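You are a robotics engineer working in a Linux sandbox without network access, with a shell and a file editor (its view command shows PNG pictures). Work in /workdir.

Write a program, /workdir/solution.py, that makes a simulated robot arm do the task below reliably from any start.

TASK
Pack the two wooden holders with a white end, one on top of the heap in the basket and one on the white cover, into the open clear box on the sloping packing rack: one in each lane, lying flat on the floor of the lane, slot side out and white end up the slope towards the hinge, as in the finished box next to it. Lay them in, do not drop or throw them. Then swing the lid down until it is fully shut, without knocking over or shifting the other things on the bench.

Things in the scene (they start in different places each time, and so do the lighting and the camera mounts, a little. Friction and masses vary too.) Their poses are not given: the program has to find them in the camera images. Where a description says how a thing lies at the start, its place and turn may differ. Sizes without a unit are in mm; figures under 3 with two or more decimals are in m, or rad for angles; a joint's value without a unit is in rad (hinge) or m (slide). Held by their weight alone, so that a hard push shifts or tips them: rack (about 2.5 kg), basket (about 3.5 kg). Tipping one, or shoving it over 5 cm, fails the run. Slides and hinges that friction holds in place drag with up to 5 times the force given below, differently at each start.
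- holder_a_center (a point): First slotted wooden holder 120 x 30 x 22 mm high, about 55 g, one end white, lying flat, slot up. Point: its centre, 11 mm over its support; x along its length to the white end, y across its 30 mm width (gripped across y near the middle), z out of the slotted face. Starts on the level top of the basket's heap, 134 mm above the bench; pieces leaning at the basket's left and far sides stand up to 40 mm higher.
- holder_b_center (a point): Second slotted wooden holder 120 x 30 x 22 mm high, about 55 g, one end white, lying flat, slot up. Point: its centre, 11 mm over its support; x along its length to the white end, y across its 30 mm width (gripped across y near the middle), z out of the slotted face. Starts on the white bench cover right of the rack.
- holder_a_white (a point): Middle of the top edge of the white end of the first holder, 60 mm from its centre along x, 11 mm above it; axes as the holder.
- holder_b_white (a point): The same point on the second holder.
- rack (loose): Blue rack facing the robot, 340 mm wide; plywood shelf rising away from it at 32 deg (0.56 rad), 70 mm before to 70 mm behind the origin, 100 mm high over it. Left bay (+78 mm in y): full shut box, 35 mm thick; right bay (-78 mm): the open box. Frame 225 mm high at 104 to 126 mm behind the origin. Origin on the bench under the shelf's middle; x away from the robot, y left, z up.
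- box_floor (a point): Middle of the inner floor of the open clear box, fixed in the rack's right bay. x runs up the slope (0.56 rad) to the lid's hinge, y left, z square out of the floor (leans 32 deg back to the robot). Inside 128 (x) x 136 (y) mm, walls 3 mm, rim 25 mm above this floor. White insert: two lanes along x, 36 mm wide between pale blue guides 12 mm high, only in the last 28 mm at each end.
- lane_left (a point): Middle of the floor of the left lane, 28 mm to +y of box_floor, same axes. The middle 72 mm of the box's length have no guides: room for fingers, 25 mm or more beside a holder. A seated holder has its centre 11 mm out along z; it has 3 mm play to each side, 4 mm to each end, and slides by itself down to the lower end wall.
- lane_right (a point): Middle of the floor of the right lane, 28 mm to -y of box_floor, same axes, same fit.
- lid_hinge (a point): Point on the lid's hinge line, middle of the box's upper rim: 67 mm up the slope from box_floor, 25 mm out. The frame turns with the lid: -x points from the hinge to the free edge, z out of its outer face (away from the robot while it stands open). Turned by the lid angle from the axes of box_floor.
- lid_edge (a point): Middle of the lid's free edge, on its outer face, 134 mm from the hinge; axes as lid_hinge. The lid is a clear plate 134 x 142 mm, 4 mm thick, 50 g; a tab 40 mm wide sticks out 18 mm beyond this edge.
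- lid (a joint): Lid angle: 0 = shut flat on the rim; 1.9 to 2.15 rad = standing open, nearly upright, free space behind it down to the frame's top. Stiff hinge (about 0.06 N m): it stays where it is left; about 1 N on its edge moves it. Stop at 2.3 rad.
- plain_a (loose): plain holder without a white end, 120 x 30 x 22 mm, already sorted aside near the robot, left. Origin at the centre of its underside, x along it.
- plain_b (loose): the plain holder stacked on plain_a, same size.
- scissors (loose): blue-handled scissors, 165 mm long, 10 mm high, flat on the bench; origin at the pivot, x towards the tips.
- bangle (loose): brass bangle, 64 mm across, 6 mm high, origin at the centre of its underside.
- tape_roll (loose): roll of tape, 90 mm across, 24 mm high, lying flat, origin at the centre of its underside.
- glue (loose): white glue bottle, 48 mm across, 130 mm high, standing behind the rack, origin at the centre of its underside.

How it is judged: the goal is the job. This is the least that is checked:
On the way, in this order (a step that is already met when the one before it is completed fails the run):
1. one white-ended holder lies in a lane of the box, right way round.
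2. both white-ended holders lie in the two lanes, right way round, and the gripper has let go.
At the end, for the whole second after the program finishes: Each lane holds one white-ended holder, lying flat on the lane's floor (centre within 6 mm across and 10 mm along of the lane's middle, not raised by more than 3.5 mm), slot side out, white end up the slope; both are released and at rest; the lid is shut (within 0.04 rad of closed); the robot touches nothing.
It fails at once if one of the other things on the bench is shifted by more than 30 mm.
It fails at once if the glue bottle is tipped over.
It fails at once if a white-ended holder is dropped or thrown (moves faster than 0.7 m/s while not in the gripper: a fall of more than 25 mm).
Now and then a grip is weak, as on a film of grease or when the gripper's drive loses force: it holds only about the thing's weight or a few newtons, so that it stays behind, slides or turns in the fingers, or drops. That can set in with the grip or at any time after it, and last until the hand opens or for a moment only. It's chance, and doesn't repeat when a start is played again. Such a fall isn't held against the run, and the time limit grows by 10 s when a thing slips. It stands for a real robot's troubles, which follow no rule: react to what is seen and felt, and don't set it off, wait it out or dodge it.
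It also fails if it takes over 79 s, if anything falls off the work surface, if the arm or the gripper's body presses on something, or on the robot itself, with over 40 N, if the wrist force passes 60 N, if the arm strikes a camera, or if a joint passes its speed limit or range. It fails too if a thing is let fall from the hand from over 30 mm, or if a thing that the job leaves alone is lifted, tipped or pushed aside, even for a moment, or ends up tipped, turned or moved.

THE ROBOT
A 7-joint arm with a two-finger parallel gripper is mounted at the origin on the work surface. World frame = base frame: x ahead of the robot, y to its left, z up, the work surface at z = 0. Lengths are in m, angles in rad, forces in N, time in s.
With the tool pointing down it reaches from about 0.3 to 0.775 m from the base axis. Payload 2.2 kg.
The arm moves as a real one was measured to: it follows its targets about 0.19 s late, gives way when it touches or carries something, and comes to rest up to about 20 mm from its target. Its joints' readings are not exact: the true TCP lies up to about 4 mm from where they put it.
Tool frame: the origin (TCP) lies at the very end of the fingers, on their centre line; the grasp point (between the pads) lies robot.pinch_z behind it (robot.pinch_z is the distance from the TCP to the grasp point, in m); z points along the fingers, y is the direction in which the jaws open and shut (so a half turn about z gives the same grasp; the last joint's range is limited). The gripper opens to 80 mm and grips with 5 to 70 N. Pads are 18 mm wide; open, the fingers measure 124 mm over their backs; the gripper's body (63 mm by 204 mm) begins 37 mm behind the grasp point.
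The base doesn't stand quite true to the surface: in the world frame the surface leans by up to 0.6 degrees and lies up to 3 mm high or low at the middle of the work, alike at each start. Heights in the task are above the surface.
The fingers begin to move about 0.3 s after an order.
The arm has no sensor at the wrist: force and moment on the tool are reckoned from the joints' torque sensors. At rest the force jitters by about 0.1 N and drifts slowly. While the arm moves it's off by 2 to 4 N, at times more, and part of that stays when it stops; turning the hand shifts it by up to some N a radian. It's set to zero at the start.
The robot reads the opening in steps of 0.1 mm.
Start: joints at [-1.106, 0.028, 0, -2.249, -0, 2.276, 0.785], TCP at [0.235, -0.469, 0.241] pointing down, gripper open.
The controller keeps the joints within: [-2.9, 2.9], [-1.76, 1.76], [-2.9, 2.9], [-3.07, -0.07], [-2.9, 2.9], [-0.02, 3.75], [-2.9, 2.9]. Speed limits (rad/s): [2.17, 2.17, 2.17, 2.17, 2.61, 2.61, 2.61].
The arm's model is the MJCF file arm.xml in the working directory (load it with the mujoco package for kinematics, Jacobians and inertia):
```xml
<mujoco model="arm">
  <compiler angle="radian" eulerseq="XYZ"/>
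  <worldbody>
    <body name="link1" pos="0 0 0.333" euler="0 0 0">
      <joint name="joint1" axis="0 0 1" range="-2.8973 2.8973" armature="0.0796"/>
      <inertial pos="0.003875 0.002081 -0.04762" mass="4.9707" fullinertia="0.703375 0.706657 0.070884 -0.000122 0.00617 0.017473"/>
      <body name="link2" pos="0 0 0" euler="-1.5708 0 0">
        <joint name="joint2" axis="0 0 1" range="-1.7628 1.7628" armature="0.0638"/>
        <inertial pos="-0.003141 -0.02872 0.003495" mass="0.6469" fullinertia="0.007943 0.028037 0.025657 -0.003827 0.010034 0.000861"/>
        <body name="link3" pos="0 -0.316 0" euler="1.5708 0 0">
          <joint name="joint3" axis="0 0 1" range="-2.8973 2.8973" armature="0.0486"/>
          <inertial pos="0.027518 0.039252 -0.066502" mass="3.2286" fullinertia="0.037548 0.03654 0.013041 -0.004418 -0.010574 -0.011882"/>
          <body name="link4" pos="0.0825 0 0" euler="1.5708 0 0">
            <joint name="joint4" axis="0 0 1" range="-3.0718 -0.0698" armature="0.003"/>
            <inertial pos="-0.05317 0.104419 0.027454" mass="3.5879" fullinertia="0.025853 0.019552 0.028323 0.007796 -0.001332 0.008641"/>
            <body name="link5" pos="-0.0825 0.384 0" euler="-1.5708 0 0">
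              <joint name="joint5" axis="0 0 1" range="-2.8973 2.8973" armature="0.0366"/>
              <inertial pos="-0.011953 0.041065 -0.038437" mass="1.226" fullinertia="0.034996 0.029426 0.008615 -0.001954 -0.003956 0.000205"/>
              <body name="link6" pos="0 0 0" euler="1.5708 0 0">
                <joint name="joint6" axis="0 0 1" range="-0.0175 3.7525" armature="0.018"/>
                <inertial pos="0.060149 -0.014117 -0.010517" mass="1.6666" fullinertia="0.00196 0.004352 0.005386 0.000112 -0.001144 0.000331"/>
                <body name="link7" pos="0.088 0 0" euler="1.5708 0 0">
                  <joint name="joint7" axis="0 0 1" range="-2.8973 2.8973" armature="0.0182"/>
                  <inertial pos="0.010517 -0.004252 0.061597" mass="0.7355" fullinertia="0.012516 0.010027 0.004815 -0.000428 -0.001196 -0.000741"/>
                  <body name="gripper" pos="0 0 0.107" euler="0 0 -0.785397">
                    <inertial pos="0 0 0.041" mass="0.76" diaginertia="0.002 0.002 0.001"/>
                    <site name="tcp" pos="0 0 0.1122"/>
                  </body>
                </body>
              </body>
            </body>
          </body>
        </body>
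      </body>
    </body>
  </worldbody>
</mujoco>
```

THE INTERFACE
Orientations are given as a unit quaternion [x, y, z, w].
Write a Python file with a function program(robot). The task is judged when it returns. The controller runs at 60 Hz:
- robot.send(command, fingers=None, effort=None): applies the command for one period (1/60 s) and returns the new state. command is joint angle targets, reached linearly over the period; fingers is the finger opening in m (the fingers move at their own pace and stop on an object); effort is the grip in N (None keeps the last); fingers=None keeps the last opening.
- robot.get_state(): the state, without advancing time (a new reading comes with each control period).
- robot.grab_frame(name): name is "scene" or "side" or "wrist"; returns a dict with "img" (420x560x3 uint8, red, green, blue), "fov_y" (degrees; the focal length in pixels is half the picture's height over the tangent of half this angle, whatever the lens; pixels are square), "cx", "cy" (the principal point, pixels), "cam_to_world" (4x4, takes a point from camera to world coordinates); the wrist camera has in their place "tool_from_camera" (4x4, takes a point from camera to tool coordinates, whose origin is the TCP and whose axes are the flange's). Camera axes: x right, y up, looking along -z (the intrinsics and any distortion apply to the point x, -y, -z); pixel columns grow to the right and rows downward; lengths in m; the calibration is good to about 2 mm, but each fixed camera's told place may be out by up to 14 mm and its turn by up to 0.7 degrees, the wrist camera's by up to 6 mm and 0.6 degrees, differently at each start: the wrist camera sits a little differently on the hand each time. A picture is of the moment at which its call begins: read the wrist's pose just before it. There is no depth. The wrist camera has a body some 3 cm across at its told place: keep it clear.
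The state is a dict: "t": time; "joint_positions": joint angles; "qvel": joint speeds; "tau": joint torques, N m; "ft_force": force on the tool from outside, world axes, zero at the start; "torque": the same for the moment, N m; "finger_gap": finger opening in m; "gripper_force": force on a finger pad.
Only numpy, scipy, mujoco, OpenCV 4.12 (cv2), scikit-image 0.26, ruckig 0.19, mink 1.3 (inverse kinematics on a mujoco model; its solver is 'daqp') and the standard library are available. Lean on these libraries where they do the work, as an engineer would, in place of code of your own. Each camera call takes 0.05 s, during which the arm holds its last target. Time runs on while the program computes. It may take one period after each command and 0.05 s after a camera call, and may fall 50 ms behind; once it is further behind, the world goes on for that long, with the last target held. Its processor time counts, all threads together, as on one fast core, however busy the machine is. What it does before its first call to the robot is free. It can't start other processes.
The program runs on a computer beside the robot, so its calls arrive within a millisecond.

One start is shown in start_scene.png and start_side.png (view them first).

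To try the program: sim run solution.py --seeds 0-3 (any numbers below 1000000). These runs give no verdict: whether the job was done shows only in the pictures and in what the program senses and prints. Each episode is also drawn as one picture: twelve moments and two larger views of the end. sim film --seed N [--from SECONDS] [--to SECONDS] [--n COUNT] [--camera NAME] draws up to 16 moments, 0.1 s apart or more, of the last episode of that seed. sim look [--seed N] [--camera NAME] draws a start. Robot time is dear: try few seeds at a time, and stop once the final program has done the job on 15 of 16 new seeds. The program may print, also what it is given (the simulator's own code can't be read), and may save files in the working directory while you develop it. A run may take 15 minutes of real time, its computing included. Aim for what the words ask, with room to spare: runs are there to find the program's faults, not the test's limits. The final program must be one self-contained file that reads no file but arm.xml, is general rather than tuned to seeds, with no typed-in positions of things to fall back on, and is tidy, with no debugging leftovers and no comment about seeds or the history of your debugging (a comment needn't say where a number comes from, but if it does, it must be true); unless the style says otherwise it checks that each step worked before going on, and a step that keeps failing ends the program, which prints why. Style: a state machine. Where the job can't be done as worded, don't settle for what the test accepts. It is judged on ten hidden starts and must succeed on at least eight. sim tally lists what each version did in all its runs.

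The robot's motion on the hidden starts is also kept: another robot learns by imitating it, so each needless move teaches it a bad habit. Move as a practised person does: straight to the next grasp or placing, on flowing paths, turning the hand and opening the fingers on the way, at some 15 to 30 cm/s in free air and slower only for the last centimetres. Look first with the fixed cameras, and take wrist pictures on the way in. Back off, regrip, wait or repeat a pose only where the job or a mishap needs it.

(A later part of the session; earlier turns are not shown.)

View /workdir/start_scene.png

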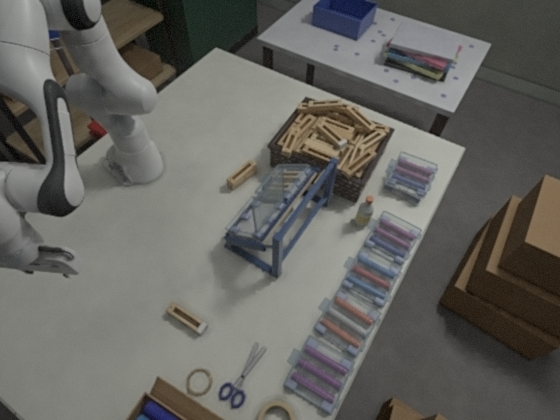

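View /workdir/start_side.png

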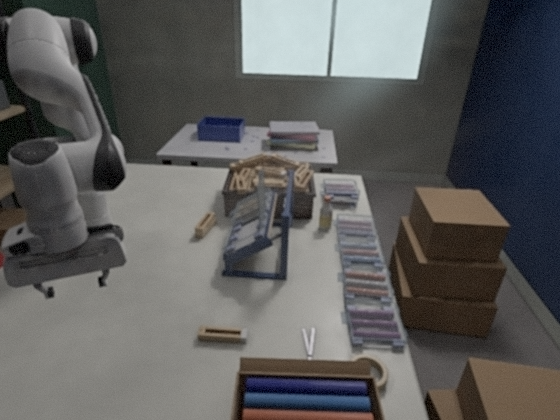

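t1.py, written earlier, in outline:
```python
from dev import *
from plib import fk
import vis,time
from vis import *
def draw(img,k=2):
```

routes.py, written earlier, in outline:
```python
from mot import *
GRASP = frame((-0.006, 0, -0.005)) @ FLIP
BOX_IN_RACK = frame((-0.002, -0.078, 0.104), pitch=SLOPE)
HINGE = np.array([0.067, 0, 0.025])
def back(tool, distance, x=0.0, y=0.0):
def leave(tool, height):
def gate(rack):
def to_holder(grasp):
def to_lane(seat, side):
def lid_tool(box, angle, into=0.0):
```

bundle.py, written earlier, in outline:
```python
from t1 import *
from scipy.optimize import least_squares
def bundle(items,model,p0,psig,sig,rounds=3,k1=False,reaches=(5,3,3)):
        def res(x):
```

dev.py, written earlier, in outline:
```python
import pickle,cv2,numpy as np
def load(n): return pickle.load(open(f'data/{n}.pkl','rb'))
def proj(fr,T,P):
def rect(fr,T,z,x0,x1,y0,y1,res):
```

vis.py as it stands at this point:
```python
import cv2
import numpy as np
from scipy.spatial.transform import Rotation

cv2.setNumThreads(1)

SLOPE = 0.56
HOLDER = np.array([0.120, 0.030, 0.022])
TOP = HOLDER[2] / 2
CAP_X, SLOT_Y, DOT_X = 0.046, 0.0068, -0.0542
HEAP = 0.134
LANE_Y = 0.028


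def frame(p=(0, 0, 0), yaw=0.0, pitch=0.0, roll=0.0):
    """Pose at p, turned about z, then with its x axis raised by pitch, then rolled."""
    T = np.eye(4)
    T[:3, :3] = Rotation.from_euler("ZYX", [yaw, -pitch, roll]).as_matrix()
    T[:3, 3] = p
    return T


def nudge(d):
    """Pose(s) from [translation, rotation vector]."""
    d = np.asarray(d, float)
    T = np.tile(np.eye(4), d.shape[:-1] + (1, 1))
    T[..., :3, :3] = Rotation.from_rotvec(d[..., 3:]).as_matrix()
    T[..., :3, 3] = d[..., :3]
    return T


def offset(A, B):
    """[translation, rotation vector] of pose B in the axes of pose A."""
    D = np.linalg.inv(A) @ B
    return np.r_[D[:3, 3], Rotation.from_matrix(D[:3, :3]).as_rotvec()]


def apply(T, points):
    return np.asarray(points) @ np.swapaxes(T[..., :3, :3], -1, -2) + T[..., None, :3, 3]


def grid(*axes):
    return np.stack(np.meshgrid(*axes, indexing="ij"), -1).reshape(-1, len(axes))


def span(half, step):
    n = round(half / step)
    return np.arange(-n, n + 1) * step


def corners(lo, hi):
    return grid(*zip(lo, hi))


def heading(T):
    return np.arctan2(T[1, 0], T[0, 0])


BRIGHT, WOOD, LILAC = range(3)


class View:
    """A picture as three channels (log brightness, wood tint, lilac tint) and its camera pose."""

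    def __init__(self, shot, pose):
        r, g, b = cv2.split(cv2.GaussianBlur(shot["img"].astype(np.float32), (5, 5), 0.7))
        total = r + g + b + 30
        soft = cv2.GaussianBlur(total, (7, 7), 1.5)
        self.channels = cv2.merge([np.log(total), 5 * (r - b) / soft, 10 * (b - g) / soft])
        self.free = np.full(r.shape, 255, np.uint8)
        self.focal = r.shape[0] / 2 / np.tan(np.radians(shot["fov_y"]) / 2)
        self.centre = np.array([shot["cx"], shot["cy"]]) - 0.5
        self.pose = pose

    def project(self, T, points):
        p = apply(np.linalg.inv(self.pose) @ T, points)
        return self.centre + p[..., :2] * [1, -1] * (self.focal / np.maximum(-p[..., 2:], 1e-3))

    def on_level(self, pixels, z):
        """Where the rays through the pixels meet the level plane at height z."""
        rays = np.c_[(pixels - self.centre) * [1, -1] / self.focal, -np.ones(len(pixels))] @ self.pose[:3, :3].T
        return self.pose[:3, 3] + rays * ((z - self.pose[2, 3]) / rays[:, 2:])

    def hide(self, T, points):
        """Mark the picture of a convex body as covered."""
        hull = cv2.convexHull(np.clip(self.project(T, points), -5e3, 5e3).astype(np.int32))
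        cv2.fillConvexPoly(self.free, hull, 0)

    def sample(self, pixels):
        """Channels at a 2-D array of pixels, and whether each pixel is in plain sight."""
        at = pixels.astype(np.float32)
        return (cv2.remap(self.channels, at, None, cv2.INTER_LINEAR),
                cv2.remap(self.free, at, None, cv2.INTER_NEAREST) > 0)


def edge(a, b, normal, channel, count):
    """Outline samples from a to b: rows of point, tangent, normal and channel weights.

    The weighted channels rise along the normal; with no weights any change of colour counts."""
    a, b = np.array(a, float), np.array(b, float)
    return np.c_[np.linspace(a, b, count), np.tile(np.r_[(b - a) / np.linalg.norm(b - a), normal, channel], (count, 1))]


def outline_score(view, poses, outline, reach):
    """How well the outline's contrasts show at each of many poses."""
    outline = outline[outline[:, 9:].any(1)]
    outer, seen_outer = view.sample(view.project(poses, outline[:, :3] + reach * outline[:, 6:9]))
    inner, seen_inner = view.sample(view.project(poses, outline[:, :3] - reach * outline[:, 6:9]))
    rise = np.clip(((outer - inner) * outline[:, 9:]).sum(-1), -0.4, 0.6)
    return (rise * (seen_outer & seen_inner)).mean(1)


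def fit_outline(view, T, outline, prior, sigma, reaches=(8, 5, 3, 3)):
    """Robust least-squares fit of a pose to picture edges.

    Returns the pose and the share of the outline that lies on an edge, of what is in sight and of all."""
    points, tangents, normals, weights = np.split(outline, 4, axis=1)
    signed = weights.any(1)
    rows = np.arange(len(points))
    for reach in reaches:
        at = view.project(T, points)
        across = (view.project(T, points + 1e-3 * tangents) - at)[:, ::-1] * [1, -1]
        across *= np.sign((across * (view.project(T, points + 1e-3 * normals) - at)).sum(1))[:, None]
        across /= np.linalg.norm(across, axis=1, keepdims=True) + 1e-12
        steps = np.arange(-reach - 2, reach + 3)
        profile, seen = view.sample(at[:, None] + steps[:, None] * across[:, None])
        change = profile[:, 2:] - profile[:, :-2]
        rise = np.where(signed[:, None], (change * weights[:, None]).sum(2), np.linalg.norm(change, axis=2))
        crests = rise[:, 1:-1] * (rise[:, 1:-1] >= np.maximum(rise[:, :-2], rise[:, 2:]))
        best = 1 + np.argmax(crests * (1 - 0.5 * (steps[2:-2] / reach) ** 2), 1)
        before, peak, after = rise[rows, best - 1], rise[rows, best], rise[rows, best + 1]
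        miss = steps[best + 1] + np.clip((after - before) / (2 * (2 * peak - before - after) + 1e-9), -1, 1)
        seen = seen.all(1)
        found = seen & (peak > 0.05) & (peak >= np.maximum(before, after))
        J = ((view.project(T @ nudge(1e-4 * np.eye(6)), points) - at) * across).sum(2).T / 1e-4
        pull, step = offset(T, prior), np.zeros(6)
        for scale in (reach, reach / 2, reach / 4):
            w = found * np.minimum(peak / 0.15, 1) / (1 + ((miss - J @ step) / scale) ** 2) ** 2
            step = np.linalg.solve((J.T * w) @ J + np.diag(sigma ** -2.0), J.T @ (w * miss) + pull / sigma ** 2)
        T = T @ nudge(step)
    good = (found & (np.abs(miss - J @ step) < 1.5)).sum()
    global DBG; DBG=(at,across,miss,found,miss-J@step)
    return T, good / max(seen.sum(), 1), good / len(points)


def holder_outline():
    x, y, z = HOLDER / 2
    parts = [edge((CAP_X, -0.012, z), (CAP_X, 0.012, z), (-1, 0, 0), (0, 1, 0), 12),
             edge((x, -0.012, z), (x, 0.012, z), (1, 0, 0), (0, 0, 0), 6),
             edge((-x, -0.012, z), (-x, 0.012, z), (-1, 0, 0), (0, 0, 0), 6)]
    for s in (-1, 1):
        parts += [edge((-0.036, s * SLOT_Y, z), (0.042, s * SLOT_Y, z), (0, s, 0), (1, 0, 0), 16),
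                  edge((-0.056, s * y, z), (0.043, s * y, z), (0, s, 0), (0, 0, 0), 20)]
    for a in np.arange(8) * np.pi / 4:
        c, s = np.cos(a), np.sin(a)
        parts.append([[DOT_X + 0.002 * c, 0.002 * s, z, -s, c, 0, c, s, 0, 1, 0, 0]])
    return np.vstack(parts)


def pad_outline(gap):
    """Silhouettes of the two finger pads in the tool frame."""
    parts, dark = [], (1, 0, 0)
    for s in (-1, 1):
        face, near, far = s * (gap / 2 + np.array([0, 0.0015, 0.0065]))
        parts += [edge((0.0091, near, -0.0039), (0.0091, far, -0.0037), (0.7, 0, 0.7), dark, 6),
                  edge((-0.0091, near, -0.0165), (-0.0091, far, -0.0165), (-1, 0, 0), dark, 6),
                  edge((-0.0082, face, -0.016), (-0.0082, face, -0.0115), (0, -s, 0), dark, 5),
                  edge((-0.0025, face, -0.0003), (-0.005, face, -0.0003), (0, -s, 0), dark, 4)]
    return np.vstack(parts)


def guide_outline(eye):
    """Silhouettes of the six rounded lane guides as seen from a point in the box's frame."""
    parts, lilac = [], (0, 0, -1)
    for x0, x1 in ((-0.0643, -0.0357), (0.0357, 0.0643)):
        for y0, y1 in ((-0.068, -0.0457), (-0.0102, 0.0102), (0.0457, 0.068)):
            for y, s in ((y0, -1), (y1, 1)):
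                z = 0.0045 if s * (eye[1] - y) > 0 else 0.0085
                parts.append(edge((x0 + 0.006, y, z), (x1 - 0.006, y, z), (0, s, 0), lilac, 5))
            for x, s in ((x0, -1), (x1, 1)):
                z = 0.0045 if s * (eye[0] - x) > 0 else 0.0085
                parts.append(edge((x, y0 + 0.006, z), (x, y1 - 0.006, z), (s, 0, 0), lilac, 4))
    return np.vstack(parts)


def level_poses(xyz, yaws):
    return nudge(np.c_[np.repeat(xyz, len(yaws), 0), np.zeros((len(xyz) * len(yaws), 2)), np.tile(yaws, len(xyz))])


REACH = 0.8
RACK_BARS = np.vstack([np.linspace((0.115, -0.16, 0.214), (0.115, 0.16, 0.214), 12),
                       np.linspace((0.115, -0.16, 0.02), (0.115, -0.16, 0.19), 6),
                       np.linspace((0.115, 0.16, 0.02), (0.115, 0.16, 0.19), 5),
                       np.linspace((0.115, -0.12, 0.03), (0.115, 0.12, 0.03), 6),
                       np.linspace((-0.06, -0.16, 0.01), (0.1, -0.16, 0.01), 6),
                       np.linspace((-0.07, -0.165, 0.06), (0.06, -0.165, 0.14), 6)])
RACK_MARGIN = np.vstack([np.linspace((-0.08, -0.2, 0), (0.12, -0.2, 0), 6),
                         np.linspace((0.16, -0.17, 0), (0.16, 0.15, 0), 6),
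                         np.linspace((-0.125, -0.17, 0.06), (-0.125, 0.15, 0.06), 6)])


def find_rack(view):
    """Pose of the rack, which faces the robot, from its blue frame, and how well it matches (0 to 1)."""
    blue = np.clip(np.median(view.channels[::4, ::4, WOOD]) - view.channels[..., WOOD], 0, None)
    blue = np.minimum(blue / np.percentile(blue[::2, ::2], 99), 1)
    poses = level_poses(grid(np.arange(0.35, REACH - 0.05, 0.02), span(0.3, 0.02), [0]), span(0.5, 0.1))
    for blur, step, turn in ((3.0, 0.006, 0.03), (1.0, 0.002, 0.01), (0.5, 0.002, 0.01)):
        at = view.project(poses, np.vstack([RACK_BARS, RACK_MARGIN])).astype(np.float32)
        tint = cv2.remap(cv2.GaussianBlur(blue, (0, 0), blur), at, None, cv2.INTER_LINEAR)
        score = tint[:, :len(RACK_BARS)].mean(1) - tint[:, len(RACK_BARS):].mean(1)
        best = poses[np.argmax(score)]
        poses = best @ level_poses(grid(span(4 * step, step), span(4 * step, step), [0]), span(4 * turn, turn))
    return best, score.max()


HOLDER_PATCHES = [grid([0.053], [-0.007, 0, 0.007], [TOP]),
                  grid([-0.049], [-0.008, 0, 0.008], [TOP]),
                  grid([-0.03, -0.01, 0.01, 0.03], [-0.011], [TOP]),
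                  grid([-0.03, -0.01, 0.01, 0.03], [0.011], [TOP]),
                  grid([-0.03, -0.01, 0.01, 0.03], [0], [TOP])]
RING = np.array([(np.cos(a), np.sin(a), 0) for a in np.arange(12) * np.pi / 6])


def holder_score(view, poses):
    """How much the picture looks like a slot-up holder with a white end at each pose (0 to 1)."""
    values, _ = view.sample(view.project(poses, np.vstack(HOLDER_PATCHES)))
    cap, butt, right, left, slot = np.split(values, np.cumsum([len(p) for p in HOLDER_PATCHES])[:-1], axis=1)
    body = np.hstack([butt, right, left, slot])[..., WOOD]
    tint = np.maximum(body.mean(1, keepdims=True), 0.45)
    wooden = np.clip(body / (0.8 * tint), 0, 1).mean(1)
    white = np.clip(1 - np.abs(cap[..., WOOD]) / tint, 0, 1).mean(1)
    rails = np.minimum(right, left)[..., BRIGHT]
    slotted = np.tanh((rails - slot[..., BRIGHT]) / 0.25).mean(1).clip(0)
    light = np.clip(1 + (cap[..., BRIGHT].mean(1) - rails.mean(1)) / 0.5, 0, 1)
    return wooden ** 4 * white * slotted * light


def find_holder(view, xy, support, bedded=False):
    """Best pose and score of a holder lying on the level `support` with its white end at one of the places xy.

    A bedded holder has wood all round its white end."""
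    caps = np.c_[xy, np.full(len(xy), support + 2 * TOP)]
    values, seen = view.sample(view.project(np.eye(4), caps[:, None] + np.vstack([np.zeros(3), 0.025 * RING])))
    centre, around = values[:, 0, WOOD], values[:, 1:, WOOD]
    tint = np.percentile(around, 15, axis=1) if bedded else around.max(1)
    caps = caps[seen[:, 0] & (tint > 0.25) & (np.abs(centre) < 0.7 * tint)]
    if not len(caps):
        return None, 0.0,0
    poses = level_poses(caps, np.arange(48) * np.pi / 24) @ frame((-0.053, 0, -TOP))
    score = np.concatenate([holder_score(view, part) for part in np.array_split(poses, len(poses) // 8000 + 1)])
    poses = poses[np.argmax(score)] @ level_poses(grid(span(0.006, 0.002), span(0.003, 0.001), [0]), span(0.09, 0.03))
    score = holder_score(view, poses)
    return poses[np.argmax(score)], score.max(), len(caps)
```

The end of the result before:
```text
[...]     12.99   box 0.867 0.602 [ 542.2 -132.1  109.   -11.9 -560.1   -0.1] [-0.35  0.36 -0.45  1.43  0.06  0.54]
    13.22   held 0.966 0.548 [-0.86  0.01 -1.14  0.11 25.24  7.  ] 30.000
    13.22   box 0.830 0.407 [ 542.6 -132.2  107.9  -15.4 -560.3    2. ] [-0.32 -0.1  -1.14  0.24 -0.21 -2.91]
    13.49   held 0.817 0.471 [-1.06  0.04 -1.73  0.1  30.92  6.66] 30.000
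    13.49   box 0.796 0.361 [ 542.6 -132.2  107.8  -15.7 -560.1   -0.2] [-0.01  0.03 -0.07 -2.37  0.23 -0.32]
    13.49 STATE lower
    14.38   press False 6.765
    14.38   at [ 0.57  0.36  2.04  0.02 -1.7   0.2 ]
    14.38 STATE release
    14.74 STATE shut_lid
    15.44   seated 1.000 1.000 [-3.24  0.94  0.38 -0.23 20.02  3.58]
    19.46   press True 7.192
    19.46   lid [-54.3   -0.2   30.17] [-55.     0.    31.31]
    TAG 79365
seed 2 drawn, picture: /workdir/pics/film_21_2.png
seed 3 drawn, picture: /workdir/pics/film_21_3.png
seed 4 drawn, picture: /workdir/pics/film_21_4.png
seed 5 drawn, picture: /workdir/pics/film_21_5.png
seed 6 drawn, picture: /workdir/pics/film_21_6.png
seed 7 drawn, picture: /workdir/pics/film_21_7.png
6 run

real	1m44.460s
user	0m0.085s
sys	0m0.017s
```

```bash
cd /workdir; cat > t5.py <<'E'
from t1 import *
from routes import GRASP
ims=[]
for s,idx in((2,(5,7,17,19)),(5,(5,10,15,20))):
    log,frs,C=load(f'r{s}')
    for i in idx:
        n,st,f=frs[i];v=View(f,C);H=np.linalg.inv(GRASP)@frame((0,0,-.0015));o=holder_outline()
        T,a,b=fit_outline(v,H,o,H,np.array([.005,.001,.003,.002,.03,.01]))
        print(s,st['t'],offset(np.linalg.inv(GRASP),T)*1e3,np.array([np.median(x) for x in np.split(vis.DBG[4],np.cumsum([12,6,6,16,20,16,20]))]))
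        ims.append(draw(f['img'],2.8)[300:1130,430:860])
cv2.imwrite('pics/m.png',np.vstack([np.hstack(ims[:4]),np.hstack(ims[4:])]))
E
python t5.py
```

View /workdir/pics/m.png

```text
2 3.5167 [  0.57   0.25  -1.25  -0.02 -10.28   3.56] [ 0.11  1.57 -3.04  0.44 -0.81  0.66 -0.26 -3.  ]
2 4.75 [  0.52   0.22  -1.36   0.04 -10.2    4.39] [ 0.04  1.97 -2.83  0.44 -0.42  0.59  0.02 -3.  ]
2 13.1167 [ -0.03   0.08  -1.63   0.05 -47.53   2.98] [ 0.11  1.13 -3.21  0.41 -0.51  0.22 -0.79 -3.  ]
2 13.5333 [ -0.54   0.11  -1.69   0.06 -28.2    1.64] [-0.03  1.34 -1.82  0.36 -0.33  0.77 -0.41 -2.98]
5 3.6417 [ 0.34  0.21 -1.82  0.05  5.91  2.11] [-0.13 -1.63 -2.54  0.95 -0.13  0.07  0.   -2.6 ]
5 5.7083 [ 0.26  0.09 -2.18  0.07  1.9   3.62] [-0.1  -0.4  -3.2   0.52 -0.21  0.09  0.17 -2.51]
5 11.625 [-1.07 -0.03 -2.44  0.05  7.66 -0.15] [-0.14 -0.23 -3.42  0.43 -0.04  1.05 -0.   -3.01]
5 14.1083 [-0.88  0.05 -5.64 -0.03 11.11  0.8 ] [-0.09 -0.11 -3.09  0.11 -0.05  0.29 -0.16 -0.86]
```

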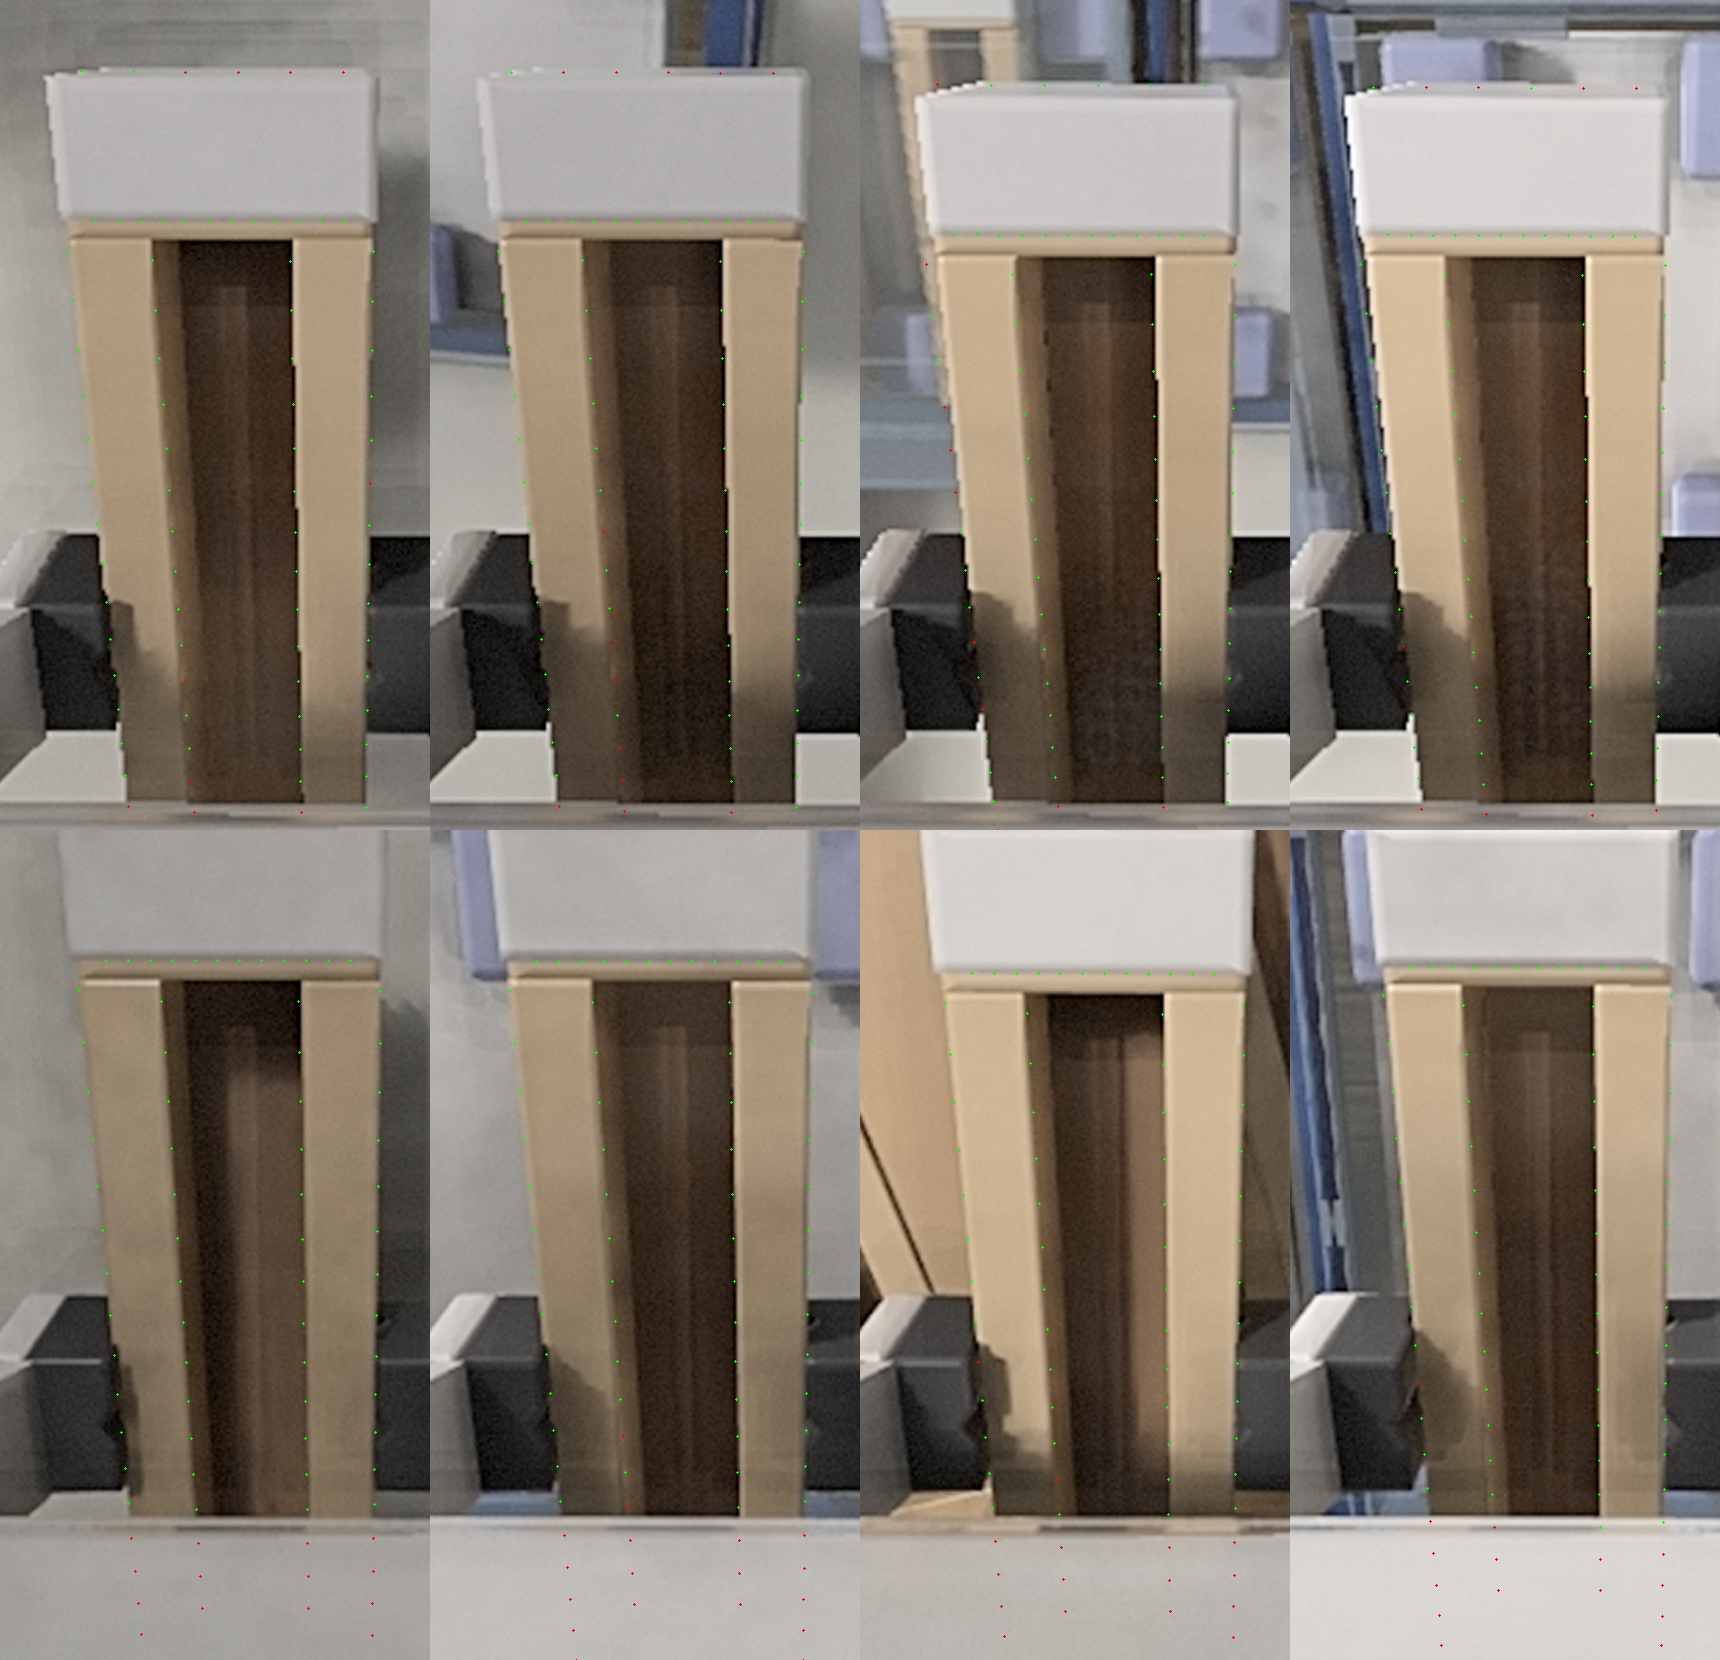

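```bash
cd /workdir; python - <<'E'
s=open('vis.py').read()
s=s.replace('''        change = profile[:, 2:] - profile[:, :-2]
''','''        light = np.exp(profile[..., BRIGHT])
        profile[..., BRIGHT] = light / light.mean(1, keepdims=True)
        change = profile[:, 2:] - profile[:, :-2]
''')
open('vis.py','w').write(s)
E
cat > b4.py <<'E'
from bundle import *
import re
from routes import GRASP
def hm(p,_):
    cap,xe,xw,sy,y,dx,dr,cy,sx=np.array(p)*1e-3;z=.011
    parts = [edge((cap, -0.012, z), (cap, 0.012, z), (-1, 0, 0), (0, 1, 0), 8),
             edge((xe, -0.012, z), (xe, 0.012, z), (1, 0, 0), (0, 0, 0), 6),
             edge((-xw, -0.012, z), (-xw, 0.012, z), (-1, 0, 0), (0, 0, 0), 6),
             edge((sx, -0.004, z), (sx, 0.004, z), (1, 0, 0), (1, 0, 0), 4)]
    for s in (-1, 1):
        parts += [edge((-0.036, s * sy, z), (0.041, s * sy, z), (0, s, 0), (1, 0, 0), 16),
                  edge((-0.056, s * y, z), (0.042, s * y, z), (0, s, 0), (0, 0, 0), 18),
                  edge((0.048, s * cy, z), (0.058, s * cy, z), (0, s, 0), (0, 0, 0), 4)]
    for a in np.arange(8) * np.pi / 4:
        c, s = np.cos(a), np.sin(a)
        parts.append([[dx + dr * c, dr * s, z, -s, c, 0, c, s, 0, 1, 0, 0]])
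    return np.vstack(parts)
def views(s):
    log,frs,C=load(f'r{s}');return {round(st['t']+.05,2):(f,fk(st['joint_positions']),C) for n,st,f in frs if n=='wrist'}
items=[];p0=np.array([46,60,60,7,15,-54,2.,15.2,44.3]);g=0
for s in range(2,8):
    V=views(s)
    for t,sh,v in re.findall(r'([\d.]+)   holder ([\d.]+) [\d.]+ \[(.*)\]',open(f'data/log{s}.txt').read())[2::3]:
        v=np.array(v.split(),float)*1e-3;T=frame(v[:3],v[3]);f,X,C=V[min(V,key=lambda k:abs(k-float(t)))];g+=1
        items.append([View(f,X@C),T,T,0,g])
for k1 in(0,1):
    p=bundle(items,hm,p0,np.array([2,.1,.1,1,1,2,1,1,1]),np.array([.02]*3+[.02,.02,.05]),k1=k1,rounds=2)
    print(np.array([Rotation.from_matrix(it[1][:3,:3]).as_euler('ZYX')[1:]*1e3 for it in items]).T)
    if not k1:pp=p
for s in range(2,8):
    log,frs,C=load(f'r{s}');o=[]
    for n,st,f in frs:
        if n=='wrist' and st['gripper_force']>20:
            v=View(f,C);v.hide(np.eye(4),corners((-0.03, -0.1, -0.06), (0.015, 0.1, -0.046)));H=np.linalg.inv(GRASP)@frame((0,0,-.0015))
            T,a,b=fit_outline(v,H,hm(pp,0),H,np.array([.005,.001,.003,.002,.03,.01]));o.append(np.r_[offset(np.linalg.inv(GRASP),T)*1e3,a])
    print(np.array(o).T[[0,2,4,5,6]])
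E
OMP_NUM_THREADS=1 python b4.py
```

```text
[ 46.36  60.    60.     6.97  14.82 -54.16   1.99  15.31  44.58] k1 0.0000 med res 0.1322054271517406 0.4003177334950112
[ 46.37  60.    60.     6.97  14.8  -54.18   1.99  15.31  44.59] k1 0.0000 med res 0.12184583393190691 0.40259233454408533
[[  4.31   3.51   8.12 -13.37  14.76 -12.72   2.66 -16.75  16.05   1.59  14.28 -13.51]
 [  2.9   16.38 -18.15  10.23 -10.11  11.14  33.16  10.94   9.34   6.57 -15.18  -2.14]]
[ 46.37  60.    60.     6.97  14.82 -54.17   1.99  15.3   44.59] k1 0.0053 med res 0.13361239531231864 0.3964338791965717
[ 46.38  60.    60.     6.98  14.81 -54.19   1.99  15.31  44.61] k1 0.0069 med res 0.12370927662714905 0.4056251605599499
[[  3.64   3.04   7.34 -14.    14.58 -13.14   2.32 -16.8   15.5    1.05  13.65 -14.01]
 [  2.28  16.49 -18.46   9.46 -10.79  10.69  32.23  10.37   8.98   5.88 -15.41  -2.84]]
[[ -0.02   0.18   0.14   0.12   0.24   0.25  -1.76  -1.6   -1.52  -1.53  -1.33  -1.32]
 [ -0.44  -0.52  -0.58  -0.42  -0.63  -0.64  -1.44  -1.89  -1.79  -1.71  -1.44  -1.74]
 [  7.93  -2.26  -1.     0.92  -5.36  -6.25   2.54  -7.64  -8.68  -6.7  -11.28 -15.02]
 [  4.75   2.95   4.81   3.1    2.71   2.85  -0.14   1.13   0.06   0.45  -0.18  -1.39]
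 [  0.88   0.87   0.86   0.95   0.92   0.95   0.91   0.88   0.9    0.96   0.91   0.92]]
[[ -0.27  -0.27  -0.35  -0.23  -0.28  -0.18  -0.65  -0.75  -0.7   -0.7   -0.75  -0.8 ]
 [ -1.02  -0.67  -0.89  -0.52  -0.88  -1.15  -2.31  -2.08  -2.04  -1.93  -1.88  -1.93]
 [  4.11   9.17  15.16  11.26   9.16   0.54 -27.99 -19.52 -22.95 -21.78 -20.55 -18.47]
 [ -2.44   0.68   2.86  -0.97  -0.65  -0.16  -4.18  -1.42  -3.27  -3.62  -3.46  -2.66]
 [  0.92   0.89   0.89   0.95   0.93   0.99   0.86   0.84   0.91   0.9    0.91   0.85]]
[[ -0.33  -0.24  -0.39  -0.39  -0.36  -0.3   -1.23  -1.04  -0.96  -0.92  -0.9    0.8 ]
 [ -1.2   -1.46  -0.97  -0.7   -1.02  -1.06  -2.76  -3.75  -3.73  -3.94  -3.55  -2.14]
 [  2.74  -3.73  11.72  14.46   8.41   4.23  38.85  19.82  14.72  10.85  11.39 -59.22]
 [  0.11   3.03   1.29   0.84   0.05   0.58  -1.16  -0.55  -1.6   -2.66  -0.69  -0.92]
 [  0.9    0.88   0.9    0.88   0.93   0.96   0.85   0.88   0.91   0.96   0.95   0.72]]
[[ -0.02   0.    -0.05   0.06   0.01   0.1   -0.87  -1.25  -1.23  -1.2   -1.17  -1.06]
 [ -1.35  -0.74  -0.88  -1.02  -1.38  -1.36  -1.99  -5.04  -4.92  -4.92  -4.79  -4.94]
 [  6.26   7.13   7.84  -1.31  -0.63  -4.67 -21.48  14.43  13.78  11.49   8.7    5.78]
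 [  2.56  -0.33  -0.38  -0.4    0.94   1.19  -3.29  -0.76  -1.11  -1.26  -0.41  -1.72]
 [  0.9    0.97   0.97   0.99   0.96   0.95   0.97   0.93   0.91   0.93   0.88   0.91]]
[[ 0.07  0.42  0.31  0.2   0.28  0.36 -1.17 -1.26 -1.25 -1.22 -1.25 -1.26]
 [-1.36 -1.11 -1.05 -1.21 -1.21 -1.19 -2.08 -1.99 -2.14 -2.12 -1.79 -1.97]
 [18.46 -0.78  5.53  8.09  3.08 -1.49 -1.1   0.41 -3.19 -4.21 -0.82 -0.43]
 [ 7.38  0.46  1.58  1.27 -0.25 -0.04  0.13 -0.07  0.89  0.66  0.76  0.57]
 [ 0.89  0.95  0.89  0.93  0.9   0.96  0.94  0.94  0.93  0.97  0.89  0.95]]
[[ -0.11   0.04   0.04   0.12   0.01  -0.01  -0.58  -0.67  -0.61  -0.6   -0.66  -0.6 ]
 [ -0.9   -1.05  -1.09  -0.96  -1.02  -0.87  -2.45  -2.34  -2.32  -2.18  -1.96  -2.15]
 [ 11.97   3.43   6.97   4.25   7.74   9.12 -17.41 -11.7  -15.77 -15.34 -11.14 -16.73]
 [  2.11   1.05   2.67   0.74   1.67   0.87   1.03   1.87   1.09   0.27   2.06  -0.09]
 [  0.86   0.96   0.88   0.95   0.95   0.94   0.93   0.92   0.96   1.     0.94   0.87]]
```

```bash
cd /workdir; python - <<'E'
from dev import *
rows=[]
for s in range(2,8):
    log,frs,C=load(f'r{s}');log=[l for l in log if l[2]==0 and l[1]['finger_gap']<.031 and l[1]['t']<15];g=lambda k:np.array([l[1][k] for l in log])
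    rows.append((f'{s} force',g('t'),[g('gripper_force'),(g('finger_gap')-.03)*1e4]))
plot(rows,H=150)
E
```

View /workdir/pics/p.png

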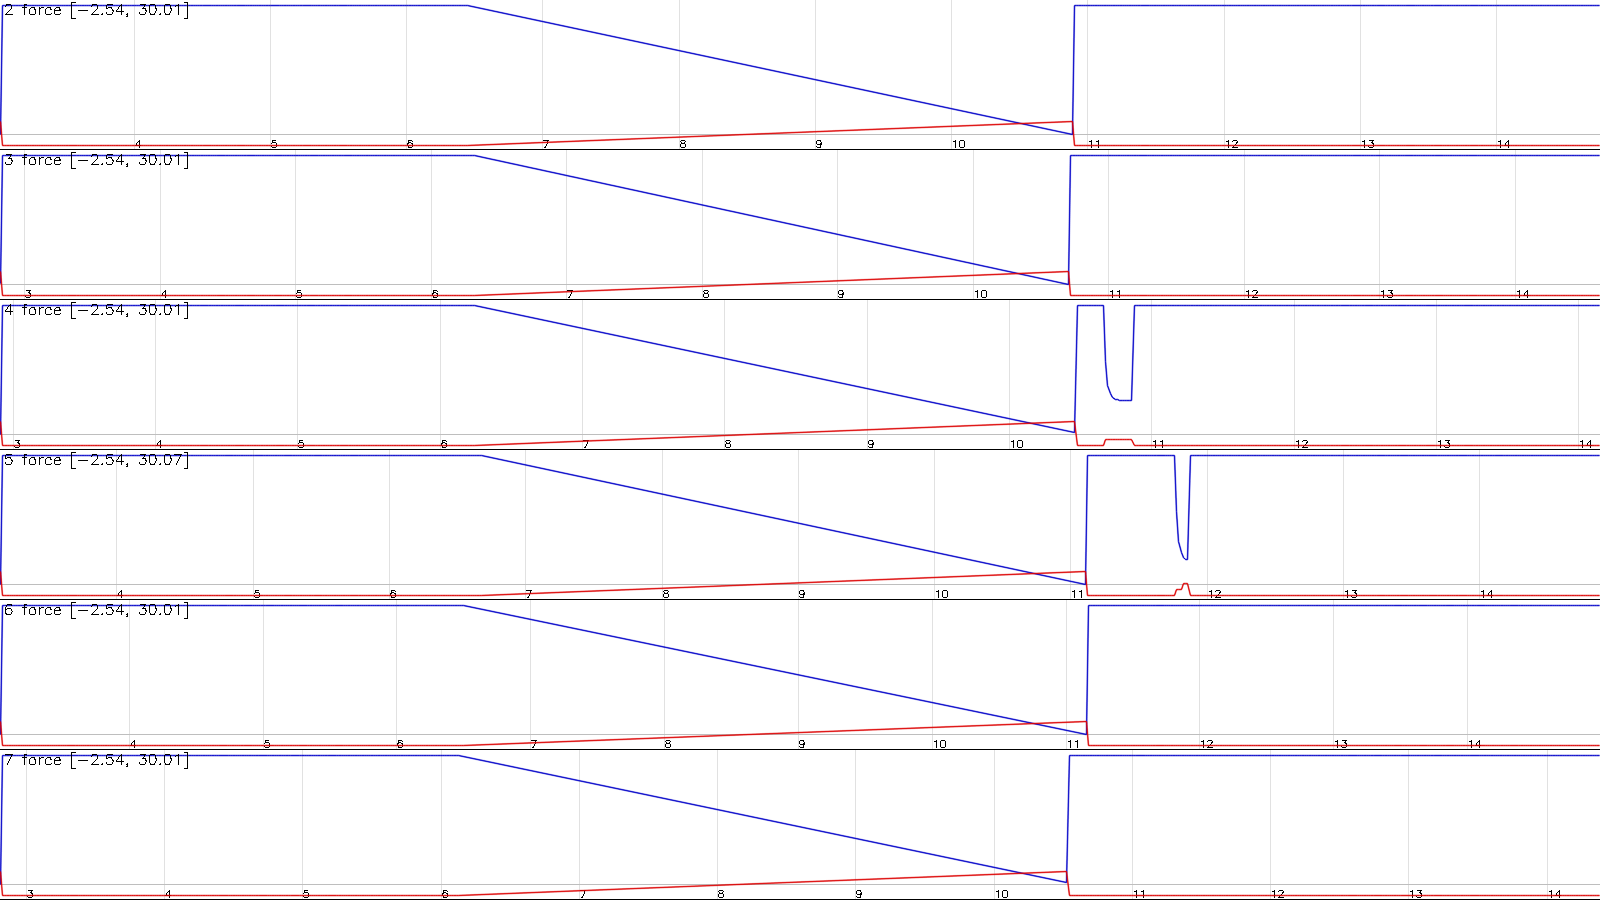

